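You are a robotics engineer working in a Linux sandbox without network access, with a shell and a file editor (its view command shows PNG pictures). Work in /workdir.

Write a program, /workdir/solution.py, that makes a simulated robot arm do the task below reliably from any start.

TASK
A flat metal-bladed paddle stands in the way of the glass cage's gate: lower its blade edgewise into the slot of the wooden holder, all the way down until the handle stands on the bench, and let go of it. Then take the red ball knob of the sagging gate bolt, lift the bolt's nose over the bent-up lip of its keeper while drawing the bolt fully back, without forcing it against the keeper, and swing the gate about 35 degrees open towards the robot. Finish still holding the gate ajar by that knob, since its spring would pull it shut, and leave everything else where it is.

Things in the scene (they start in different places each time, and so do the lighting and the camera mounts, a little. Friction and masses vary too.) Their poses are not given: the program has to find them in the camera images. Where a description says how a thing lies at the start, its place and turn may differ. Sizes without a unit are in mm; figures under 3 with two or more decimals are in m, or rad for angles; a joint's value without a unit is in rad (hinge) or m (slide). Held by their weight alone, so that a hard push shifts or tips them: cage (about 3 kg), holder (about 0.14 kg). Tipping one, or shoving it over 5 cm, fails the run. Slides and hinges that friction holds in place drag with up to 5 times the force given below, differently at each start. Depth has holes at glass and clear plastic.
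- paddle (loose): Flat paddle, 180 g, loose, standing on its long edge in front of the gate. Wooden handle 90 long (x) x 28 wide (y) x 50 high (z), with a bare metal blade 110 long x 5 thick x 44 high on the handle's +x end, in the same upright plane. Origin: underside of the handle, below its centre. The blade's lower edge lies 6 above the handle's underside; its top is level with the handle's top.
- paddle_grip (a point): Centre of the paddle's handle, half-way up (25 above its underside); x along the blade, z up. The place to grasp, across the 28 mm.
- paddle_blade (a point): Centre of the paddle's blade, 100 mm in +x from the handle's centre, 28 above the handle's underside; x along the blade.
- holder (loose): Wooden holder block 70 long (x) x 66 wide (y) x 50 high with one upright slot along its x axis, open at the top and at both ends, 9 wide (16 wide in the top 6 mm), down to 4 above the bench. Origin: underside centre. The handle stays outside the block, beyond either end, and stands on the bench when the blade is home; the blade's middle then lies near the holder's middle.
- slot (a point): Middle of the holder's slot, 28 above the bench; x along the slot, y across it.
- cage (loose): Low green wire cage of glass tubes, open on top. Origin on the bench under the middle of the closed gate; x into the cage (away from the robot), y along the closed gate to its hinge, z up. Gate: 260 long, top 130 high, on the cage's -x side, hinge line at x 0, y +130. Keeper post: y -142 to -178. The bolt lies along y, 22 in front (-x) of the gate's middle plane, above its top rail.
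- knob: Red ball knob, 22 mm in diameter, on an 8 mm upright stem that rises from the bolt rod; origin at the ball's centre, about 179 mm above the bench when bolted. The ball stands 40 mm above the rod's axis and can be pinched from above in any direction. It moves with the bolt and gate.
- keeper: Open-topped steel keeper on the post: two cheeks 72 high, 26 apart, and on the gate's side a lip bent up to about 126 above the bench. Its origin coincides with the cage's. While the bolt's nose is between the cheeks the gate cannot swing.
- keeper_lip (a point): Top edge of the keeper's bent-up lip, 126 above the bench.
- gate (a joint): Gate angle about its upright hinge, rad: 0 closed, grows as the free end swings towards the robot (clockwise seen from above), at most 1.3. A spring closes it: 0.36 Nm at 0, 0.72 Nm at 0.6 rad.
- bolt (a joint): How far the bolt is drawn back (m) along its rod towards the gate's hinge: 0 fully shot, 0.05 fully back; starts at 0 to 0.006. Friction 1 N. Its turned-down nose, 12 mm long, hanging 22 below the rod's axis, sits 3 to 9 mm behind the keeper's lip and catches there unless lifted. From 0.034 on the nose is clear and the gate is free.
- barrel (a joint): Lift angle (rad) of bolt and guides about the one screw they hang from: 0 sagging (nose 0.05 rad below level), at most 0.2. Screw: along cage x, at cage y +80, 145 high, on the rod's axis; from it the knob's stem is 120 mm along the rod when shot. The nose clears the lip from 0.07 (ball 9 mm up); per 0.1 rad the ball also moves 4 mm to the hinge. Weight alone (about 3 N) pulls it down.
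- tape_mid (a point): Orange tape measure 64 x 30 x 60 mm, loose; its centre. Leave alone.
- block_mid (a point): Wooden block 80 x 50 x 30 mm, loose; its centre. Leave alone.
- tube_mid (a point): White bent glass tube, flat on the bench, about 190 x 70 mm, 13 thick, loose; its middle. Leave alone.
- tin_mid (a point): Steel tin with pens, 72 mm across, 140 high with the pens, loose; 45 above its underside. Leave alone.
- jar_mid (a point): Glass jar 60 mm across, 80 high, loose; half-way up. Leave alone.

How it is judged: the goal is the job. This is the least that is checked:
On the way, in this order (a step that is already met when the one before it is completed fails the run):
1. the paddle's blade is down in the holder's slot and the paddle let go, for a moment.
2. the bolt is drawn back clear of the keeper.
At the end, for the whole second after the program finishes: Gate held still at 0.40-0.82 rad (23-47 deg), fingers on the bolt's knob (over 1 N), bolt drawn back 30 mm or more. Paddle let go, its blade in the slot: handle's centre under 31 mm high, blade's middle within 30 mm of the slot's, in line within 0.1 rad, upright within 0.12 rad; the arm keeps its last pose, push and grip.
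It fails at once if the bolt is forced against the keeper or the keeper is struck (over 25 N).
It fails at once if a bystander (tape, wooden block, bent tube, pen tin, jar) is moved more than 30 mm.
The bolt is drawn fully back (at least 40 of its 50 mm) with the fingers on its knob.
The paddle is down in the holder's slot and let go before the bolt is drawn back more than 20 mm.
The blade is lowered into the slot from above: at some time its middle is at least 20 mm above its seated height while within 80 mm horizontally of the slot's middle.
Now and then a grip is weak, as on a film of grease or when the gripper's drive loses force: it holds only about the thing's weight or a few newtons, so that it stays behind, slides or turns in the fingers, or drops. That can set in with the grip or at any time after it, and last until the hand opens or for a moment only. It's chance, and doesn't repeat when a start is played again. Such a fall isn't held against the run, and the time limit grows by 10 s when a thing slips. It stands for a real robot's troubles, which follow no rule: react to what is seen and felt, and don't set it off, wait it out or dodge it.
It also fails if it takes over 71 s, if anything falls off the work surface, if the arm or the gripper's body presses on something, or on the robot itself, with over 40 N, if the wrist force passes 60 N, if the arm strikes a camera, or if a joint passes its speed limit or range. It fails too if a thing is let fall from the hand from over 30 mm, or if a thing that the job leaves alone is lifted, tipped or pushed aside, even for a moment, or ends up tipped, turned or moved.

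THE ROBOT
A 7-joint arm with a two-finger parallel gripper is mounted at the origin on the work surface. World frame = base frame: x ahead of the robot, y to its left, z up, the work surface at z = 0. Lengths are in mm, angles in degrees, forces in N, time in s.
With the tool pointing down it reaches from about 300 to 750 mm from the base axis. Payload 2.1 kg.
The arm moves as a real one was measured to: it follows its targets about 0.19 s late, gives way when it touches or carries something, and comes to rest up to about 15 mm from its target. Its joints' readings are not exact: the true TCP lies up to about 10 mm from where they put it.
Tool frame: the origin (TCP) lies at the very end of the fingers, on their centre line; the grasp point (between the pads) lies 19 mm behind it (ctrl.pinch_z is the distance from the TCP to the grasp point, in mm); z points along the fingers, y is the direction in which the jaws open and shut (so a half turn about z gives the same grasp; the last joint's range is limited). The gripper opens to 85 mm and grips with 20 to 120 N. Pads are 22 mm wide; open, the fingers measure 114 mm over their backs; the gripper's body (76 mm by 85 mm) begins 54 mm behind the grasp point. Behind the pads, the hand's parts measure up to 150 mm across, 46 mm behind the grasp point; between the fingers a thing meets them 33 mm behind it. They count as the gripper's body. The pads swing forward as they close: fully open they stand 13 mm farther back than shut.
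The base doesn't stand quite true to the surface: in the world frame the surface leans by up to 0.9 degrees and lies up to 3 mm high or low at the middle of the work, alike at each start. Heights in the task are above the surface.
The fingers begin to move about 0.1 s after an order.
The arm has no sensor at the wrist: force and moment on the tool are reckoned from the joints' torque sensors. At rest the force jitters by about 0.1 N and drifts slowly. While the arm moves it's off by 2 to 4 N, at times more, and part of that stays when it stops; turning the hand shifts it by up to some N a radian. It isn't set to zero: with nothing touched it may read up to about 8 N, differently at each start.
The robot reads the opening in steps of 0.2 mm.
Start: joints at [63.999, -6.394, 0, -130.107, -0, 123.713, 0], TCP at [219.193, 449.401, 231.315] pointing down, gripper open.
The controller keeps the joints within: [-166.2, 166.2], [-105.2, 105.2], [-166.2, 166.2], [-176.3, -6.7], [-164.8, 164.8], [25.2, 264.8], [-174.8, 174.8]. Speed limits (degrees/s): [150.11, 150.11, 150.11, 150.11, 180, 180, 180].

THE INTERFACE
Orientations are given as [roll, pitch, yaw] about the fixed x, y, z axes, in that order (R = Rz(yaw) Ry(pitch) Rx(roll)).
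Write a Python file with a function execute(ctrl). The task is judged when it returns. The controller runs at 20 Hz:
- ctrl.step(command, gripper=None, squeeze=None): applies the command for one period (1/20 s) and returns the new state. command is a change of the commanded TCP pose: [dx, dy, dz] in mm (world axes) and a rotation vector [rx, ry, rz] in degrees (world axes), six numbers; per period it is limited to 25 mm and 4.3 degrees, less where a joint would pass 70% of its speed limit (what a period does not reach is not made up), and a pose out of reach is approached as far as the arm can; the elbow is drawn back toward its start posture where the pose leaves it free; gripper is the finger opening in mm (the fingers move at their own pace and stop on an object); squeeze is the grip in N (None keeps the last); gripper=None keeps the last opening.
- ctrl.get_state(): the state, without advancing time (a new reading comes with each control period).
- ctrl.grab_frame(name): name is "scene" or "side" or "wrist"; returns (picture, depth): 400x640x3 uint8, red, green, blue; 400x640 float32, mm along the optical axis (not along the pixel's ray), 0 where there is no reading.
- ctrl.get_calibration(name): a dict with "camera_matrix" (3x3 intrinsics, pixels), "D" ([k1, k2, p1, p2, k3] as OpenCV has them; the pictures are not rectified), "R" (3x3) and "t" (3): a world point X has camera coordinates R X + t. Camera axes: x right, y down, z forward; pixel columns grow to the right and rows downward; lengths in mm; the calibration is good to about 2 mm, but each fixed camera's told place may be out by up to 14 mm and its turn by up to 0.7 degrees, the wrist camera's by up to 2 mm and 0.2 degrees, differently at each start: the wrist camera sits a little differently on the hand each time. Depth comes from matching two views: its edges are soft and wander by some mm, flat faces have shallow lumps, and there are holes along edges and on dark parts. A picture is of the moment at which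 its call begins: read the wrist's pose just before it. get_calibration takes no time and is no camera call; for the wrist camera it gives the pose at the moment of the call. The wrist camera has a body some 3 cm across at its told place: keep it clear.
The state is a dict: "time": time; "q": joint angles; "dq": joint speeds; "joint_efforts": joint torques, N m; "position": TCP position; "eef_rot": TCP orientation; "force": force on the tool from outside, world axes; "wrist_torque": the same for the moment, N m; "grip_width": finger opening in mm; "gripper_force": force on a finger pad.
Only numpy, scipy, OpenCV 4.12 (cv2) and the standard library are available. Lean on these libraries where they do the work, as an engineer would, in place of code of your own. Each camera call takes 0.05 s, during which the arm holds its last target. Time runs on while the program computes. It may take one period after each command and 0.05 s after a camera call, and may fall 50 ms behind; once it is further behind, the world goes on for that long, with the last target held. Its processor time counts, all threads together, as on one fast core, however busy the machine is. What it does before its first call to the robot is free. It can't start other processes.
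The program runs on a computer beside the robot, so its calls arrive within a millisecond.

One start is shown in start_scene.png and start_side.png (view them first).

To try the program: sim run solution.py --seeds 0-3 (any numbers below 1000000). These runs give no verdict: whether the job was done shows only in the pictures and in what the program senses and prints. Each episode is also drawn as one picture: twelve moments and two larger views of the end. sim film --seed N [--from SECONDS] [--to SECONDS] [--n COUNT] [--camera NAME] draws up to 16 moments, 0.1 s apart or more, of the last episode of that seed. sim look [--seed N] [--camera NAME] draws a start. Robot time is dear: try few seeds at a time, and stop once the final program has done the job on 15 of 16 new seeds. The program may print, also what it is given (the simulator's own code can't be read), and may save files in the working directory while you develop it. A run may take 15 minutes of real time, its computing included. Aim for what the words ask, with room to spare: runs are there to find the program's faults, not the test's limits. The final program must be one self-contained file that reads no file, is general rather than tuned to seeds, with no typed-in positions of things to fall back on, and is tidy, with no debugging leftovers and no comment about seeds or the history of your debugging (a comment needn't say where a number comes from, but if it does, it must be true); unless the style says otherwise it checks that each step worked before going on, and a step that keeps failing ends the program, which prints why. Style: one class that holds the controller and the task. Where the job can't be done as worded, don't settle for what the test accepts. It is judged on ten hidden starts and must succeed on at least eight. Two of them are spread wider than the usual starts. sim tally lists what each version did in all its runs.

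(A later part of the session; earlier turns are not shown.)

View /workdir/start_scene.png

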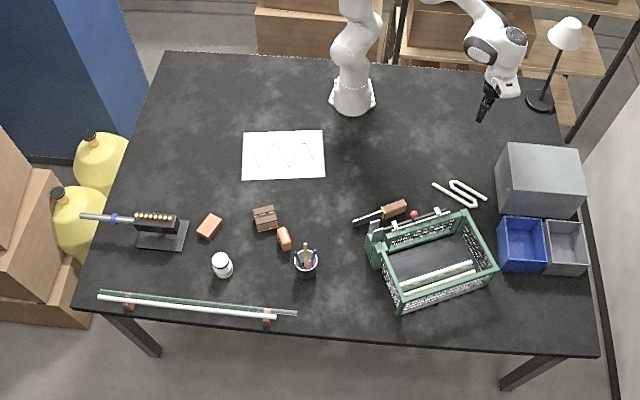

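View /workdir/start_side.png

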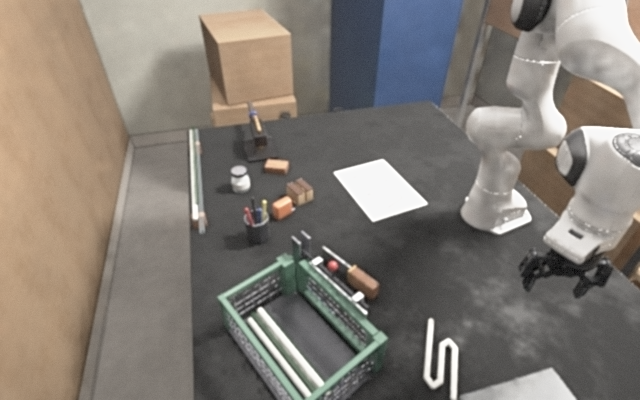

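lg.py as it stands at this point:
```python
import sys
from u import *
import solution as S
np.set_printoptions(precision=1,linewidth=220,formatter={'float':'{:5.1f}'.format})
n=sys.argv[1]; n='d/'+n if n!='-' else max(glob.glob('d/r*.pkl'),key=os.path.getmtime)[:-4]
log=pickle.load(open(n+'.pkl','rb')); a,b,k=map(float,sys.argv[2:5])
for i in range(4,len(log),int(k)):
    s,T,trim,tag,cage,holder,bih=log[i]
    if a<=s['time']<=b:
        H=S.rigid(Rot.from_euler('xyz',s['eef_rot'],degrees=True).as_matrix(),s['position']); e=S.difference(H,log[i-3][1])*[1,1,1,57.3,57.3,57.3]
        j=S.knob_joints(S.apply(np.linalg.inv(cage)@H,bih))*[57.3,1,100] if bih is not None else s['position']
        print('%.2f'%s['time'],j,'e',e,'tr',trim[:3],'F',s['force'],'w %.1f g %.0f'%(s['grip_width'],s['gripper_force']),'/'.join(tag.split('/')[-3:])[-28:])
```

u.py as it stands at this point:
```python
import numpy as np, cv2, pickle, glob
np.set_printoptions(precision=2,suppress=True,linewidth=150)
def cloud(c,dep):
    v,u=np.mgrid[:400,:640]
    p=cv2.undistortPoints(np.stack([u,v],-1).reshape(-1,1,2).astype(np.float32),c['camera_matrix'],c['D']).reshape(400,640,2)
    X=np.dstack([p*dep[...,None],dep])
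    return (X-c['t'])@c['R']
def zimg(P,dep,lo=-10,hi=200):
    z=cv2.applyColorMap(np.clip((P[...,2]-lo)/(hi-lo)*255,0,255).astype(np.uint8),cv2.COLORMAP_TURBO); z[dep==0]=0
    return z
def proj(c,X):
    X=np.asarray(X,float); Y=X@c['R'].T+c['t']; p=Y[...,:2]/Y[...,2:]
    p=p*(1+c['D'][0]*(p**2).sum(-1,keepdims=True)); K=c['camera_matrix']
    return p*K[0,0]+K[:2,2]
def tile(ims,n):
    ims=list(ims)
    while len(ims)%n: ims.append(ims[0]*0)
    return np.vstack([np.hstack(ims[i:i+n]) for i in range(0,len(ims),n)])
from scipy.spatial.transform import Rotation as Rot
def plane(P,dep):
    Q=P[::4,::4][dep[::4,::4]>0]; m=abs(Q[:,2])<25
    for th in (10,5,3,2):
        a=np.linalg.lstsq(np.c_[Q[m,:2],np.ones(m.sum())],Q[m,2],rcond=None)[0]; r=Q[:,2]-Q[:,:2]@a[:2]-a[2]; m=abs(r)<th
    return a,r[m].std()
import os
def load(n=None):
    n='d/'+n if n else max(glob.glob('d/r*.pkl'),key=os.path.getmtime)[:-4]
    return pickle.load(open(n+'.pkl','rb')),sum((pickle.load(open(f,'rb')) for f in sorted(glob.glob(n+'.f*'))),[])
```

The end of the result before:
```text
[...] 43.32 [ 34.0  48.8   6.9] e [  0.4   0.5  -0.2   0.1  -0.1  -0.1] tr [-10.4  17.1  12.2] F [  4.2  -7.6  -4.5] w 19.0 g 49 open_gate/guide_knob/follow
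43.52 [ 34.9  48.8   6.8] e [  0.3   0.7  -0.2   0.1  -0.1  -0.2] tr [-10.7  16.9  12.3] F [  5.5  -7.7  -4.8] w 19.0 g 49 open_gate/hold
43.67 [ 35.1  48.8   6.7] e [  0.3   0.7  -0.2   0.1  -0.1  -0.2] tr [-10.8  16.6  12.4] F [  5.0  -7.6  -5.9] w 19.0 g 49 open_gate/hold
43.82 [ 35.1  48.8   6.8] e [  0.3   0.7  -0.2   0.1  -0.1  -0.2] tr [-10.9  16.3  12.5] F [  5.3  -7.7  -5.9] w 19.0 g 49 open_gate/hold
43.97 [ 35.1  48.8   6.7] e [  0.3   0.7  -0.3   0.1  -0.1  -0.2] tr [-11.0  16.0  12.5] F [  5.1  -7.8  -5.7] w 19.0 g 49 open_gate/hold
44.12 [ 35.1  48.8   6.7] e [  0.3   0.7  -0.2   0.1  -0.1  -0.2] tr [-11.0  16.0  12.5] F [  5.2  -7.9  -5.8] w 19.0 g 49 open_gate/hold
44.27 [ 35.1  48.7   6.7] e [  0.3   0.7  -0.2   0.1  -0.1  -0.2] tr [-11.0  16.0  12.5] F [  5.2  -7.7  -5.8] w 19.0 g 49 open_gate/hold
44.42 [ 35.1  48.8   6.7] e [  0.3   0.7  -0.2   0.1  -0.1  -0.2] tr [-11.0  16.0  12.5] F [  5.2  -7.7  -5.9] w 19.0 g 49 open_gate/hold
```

View /workdir/pics/film_16_1.png

```bash
cd /workdir; python3 lg.py - 22.6 27 2; python3 -c "
from u import *
log,fr=load()
sel=[f for f in fr if 'sight_slot' in f[4] or 'seated' in f[4]][1:]+[fr[-12],fr[-1]]
ims=[]
for c,im,dep,s,t in sel: ims+=[im[...,::-1],zimg(cloud(c,dep),dep,0,s['position'][2]+60)]
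cv2.imwrite('m.png',tile(ims,2))"
```

View /workdir/m.png

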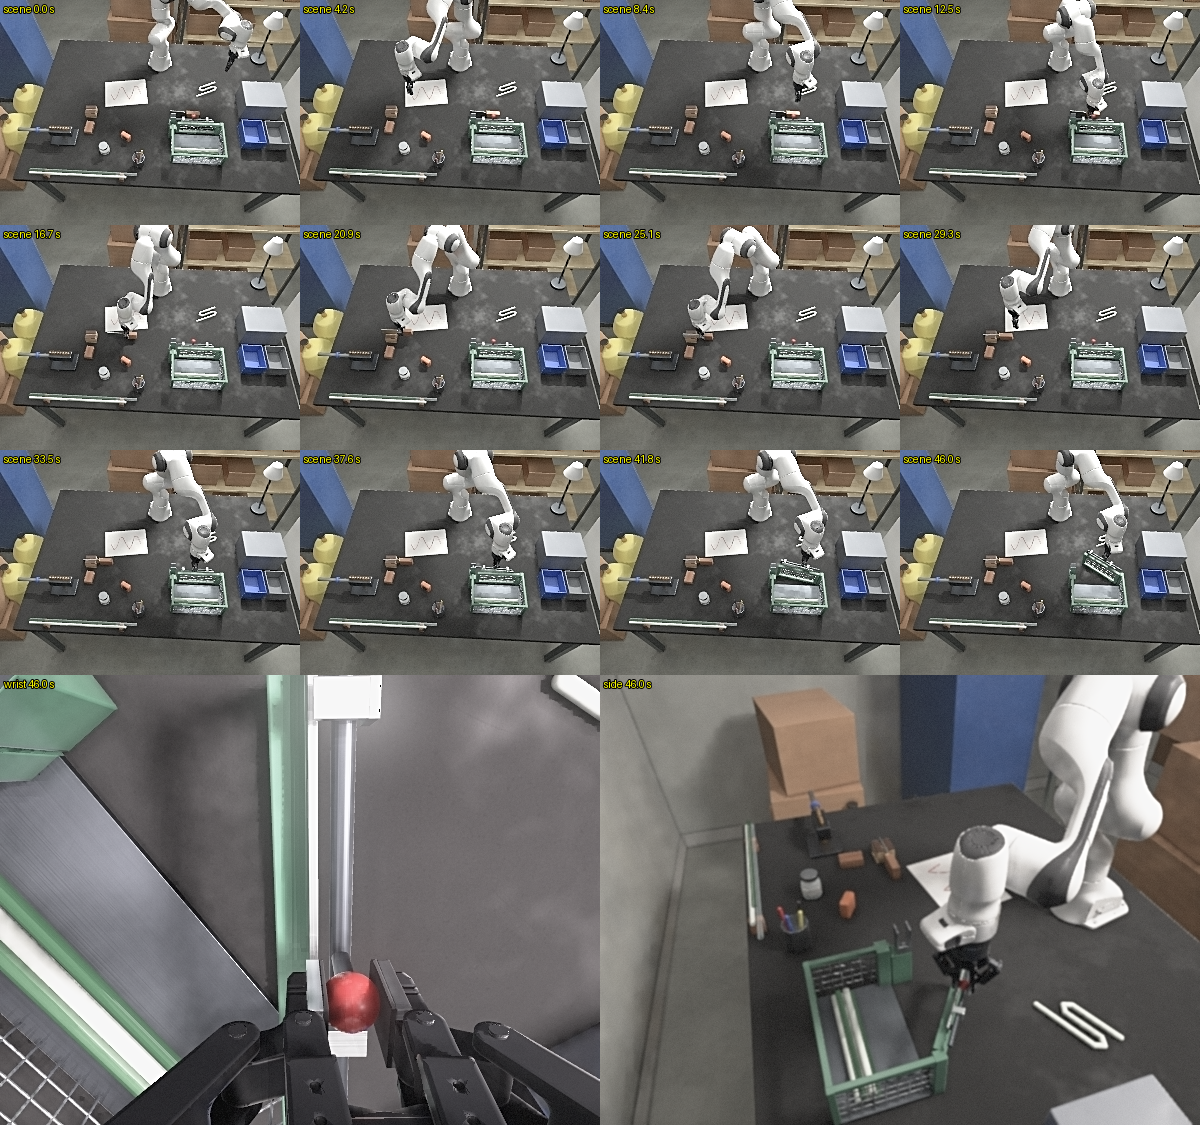

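```text
22.67 [468.5 -382.2  64.0] e [  1.0  -0.8   0.1  -0.2  -0.3   0.0] tr [  6.4  -7.9   3.7] F [  0.1   0.5  -1.8] w 27.2 g 79 insert_paddle/move/follow
22.82 [468.5 -382.1  63.0] e [  0.9  -0.7  -0.2  -0.2  -0.2   0.0] tr [  6.2  -7.7   3.7] F [  1.2  -0.8  -1.7] w 27.2 g 79 insert_paddle/move/follow
22.92 [468.2 -381.9  61.9] e [  0.6  -0.5   0.1  -0.1  -0.1  -0.0] tr [  5.9  -7.5   3.7] F [  1.6   1.0  -1.4] w 27.2 g 79 insert_paddle/move/follow
23.02 [467.8 -381.6  60.5] e [  0.2  -0.2   0.6  -0.0  -0.0  -0.0] tr [  5.8  -7.4   3.6] F [  0.3   1.1  -1.2] w 27.2 g 79 insert_paddle/move/follow
23.17 [466.9 -381.0  57.6] e [ -0.7   0.5   0.2   0.1   0.2  -0.0] tr [  5.8  -7.4   3.6] F [  0.9  -0.7  -2.2] w 27.2 g 79 insert_paddle/move/follow
23.27 [466.5 -380.8  55.5] e [ -1.2   0.8   1.0   0.2   0.3  -0.0] tr [  6.0  -7.6   3.5] F [  2.2  -0.8  -2.0] w 27.2 g 79 insert_paddle/move/follow
23.42 [467.3 -381.5  53.0] e [ -0.5   0.1   1.7   0.1   0.2  -0.0] tr [  6.4  -7.8   3.1] F [  2.0  -0.2   0.1] w 27.2 g 79 insert_paddle/move/follow
23.52 [467.7 -381.6  51.6] e [ -0.1   0.1   3.7   0.0   0.1  -0.0] tr [  6.5  -7.8   2.5] F [  1.6  -0.1  -1.9] w 27.2 g 79 insert_paddle/move/follow
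23.62 [467.7 -381.6  47.7] e [ -0.2   0.2   3.4   0.0   0.1  -0.0] tr [  6.5  -7.8   1.4] F [  1.3  -0.7  -1.7] w 27.2 g 79 insert_paddle/move/follow
23.77 [467.8 -381.5  40.4] e [ -0.2   0.4  -0.3   0.0   0.1   0.0] tr [  6.5  -7.9   0.9] F [  0.8  -1.0  -2.4] w 27.2 g 79 insert_paddle/move/follow
23.87 [467.8 -381.4  36.1] e [ -0.1   0.5  -0.9   0.0   0.1   0.0] tr [  6.6  -8.0   1.0] F [  0.9  -0.7  -2.3] w 27.2 g 79 insert_paddle/move/follow
24.02 [468.0 -381.6  31.0] e [ -0.0   0.4  -2.5   0.0   0.1   0.0] tr [  6.6  -8.2   1.3] F [  0.3  -0.6  -2.5] w 27.2 g 79 insert_paddle/move/follow
24.12 [468.1 -381.9  28.5] e [  0.0   0.2  -1.7  -0.0   0.1   0.0] tr [  6.6  -8.3   2.0] F [  1.8  -0.5  -1.8] w 27.2 g 79 insert_paddle/move/follow
24.22 [468.1 -382.2  26.5] e [  0.0  -0.1  -0.7  -0.0   0.1  -0.0] tr [  6.6  -8.3   2.4] F [  1.5   0.2  -2.0] w 27.2 g 79 insert_paddle/move/follow
24.37 [468.3 -382.5  23.9] e [  0.1  -0.4  -0.6  -0.0   0.0  -0.0] tr [  6.6  -8.3   2.6] F [  0.7   0.7  -2.4] w 27.2 g 79 insert_paddle/move/follow
24.47 [468.3 -382.5  22.4] e [  0.1  -0.4   0.2  -0.0   0.0  -0.0] tr [  6.6  -8.2   2.7] F [  0.6  -1.0  -2.6] w 27.2 g 79 insert_paddle/move/follow
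24.62 [468.3 -382.5  20.5] e [  0.1  -0.3  -0.1  -0.0   0.0  -0.0] tr [  6.5  -8.1   2.6] F [  2.0  -0.4  -1.8] w 27.2 g 79 insert_paddle/move/follow
24.72 [468.4 -382.5  19.5] e [  0.1  -0.3   0.1  -0.0   0.0  -0.0] tr [  6.5  -8.0   2.6] F [  1.1   0.6  -1.0] w 27.2 g 79 stow_paddle/insert_paddle
24.82 [468.4 -382.4  18.9] e [  0.1  -0.2  -0.1   0.0   0.0  -0.0] tr [  6.5  -7.9   2.6] F [  1.1  -0.5  -1.5] w 27.2 g 79 stow_paddle/insert_paddle
24.92 [468.4 -382.4  18.6] e [  0.1  -0.2  -0.1   0.0  -0.0  -0.0] tr [  6.4  -7.8   2.7] F [  1.5  -0.5  -1.3] w 27.2 g 79 stow_paddle/insert_paddle
25.02 [468.4 -382.4  18.2] e [  0.2  -0.1   0.3   0.0  -0.0  -0.0] tr [  6.4  -7.8   2.7] F [  2.1  -0.5  -1.5] w 27.2 g 79 stow_paddle/insert_paddle
25.12 [468.4 -382.4  17.6] e [  0.1  -0.1   0.5   0.0  -0.0  -0.0] tr [  6.4  -7.8   2.6] F [  2.4  -0.2  -1.4] w 27.2 g 79 stow_paddle/insert_paddle
25.22 [468.4 -382.3  16.8] e [  0.1  -0.0   0.6   0.0  -0.0  -0.0] tr [  6.3  -7.7   2.4] F [  1.6   0.7  -0.3] w 27.2 g 79 stow_paddle/insert_paddle
25.32 [468.4 -382.3  15.9] e [  0.1   0.0   0.5   0.0  -0.0   0.0] tr [  6.3  -7.7   2.3] F [  1.9   0.3  -1.1] w 27.2 g 79 stow_paddle/insert_paddle
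25.42 [468.4 -382.4  15.3] e [  0.1  -0.0   0.6  -0.0  -0.0   0.0] tr [  6.3  -7.7   2.1] F [  0.8  -0.6  -0.2] w 27.2 g 79 stow_paddle/insert_paddle
25.52 [468.5 -382.4  15.3] e [  0.1  -0.1   1.4  -0.0  -0.0   0.0] tr [  6.3  -7.7   1.9] F [  0.3   0.5   0.3] w 27.2 g 79 stow_paddle/insert_paddle
25.62 [468.4 -382.4  15.2] e [  0.1  -0.0   2.2  -0.0  -0.0   0.0] tr [  6.2  -7.7   1.5] F [  0.4   0.6   0.7] w 27.2 g 79 stow_paddle/insert_paddle
25.72 [468.5 -382.4  15.3] e [  0.1   0.0   3.0  -0.0  -0.0   0.0] tr [  6.2  -7.7   0.8] F [  0.3   1.0   1.5] w 27.2 g 79 stow_paddle/insert_paddle
25.82 [468.4 -382.4  15.2] e [  0.1   0.0   3.7  -0.0  -0.0   0.0] tr [  6.2  -7.7  -0.1] F [  0.1   1.0   2.5] w 27.2 g 79 stow_paddle/insert_paddle
25.92 [468.5 -382.4  15.2] e [  0.1   0.0   4.6  -0.0  -0.0   0.0] tr [  6.2  -7.7  -0.1] F [ -0.1   1.3   3.2] w 27.2 g 79 let_go_of_paddle/set_fingers
26.02 [468.6 -382.8  14.1] e [  0.2  -0.4   3.9  -0.1  -0.1   0.0] tr [  6.2  -7.7  -0.1] F [  1.5  -1.6   0.3] w 40.4 g 0 let_go_of_paddle/set_fingers
26.12 [468.5 -383.1  12.4] e [  0.1  -0.7   2.1  -0.1  -0.1   0.0] tr [  6.2  -7.7  -0.1] F [  0.2  -1.6  -1.2] w 51.8 g 0 let_go_of_paddle/set_fingers
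26.22 [468.5 -383.3  11.3] e [  0.1  -0.9   1.0  -0.1  -0.1   0.0] tr [  6.2  -7.7  -0.1] F [  1.0   1.0  -0.7] w 51.9 g 0 let_go_of_paddle/set_fingers
26.32 [468.5 -383.4  10.8] e [  0.1  -1.0   0.5  -0.1  -0.1   0.0] tr [  6.2  -7.6  -0.2] F [  2.0  -0.2  -0.3] w 51.9 g 0 let_go_of_paddle/move/follow
26.42 [468.8 -383.5  10.9] e [  0.4  -1.1   0.6  -0.1  -0.1   0.0] tr [  6.1  -7.3  -0.3] F [  1.1  -0.9  -0.6] w 51.9 g 0 let_go_of_paddle/move/follow
26.52 [470.0 -384.3  11.9] e [  1.7  -2.0  -2.8  -0.2  -0.2   0.0] tr [  5.8  -6.8  -0.4] F [  1.5  -1.1  -1.5] w 51.9 g 0 let_go_of_paddle/move/follow
26.62 [472.7 -386.0  15.4] e [  4.6  -4.0 -10.5  -0.5  -0.5   0.0] tr [  5.2  -6.1  -0.3] F [  1.5  -0.7  -1.0] w 51.9 g 0 let_go_of_paddle/move/follow
26.72 [474.9 -387.1  23.5] e [  7.0  -5.5 -16.7  -0.6  -0.8   0.1] tr [  4.7  -5.5  -0.3] F [  0.9  -0.6  -2.4] w 51.9 g 0 let_go_of_paddle/move/follow
26.82 [476.1 -387.4  36.4] e [  8.4  -6.2 -18.3  -0.6  -0.9   0.1] tr [  4.2  -5.0  -0.3] F [  1.2  -0.5  -0.7] w 51.9 g 0 let_go_of_paddle/move/follow
26.92 [476.9 -387.5  50.8] e [  9.4  -6.6 -15.0  -0.6  -1.0   0.1] tr [  1.8  -3.2   4.7] F [  1.4  -0.5  -2.1] w 51.9 g 0 paddle_is_seated/move/follow
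```

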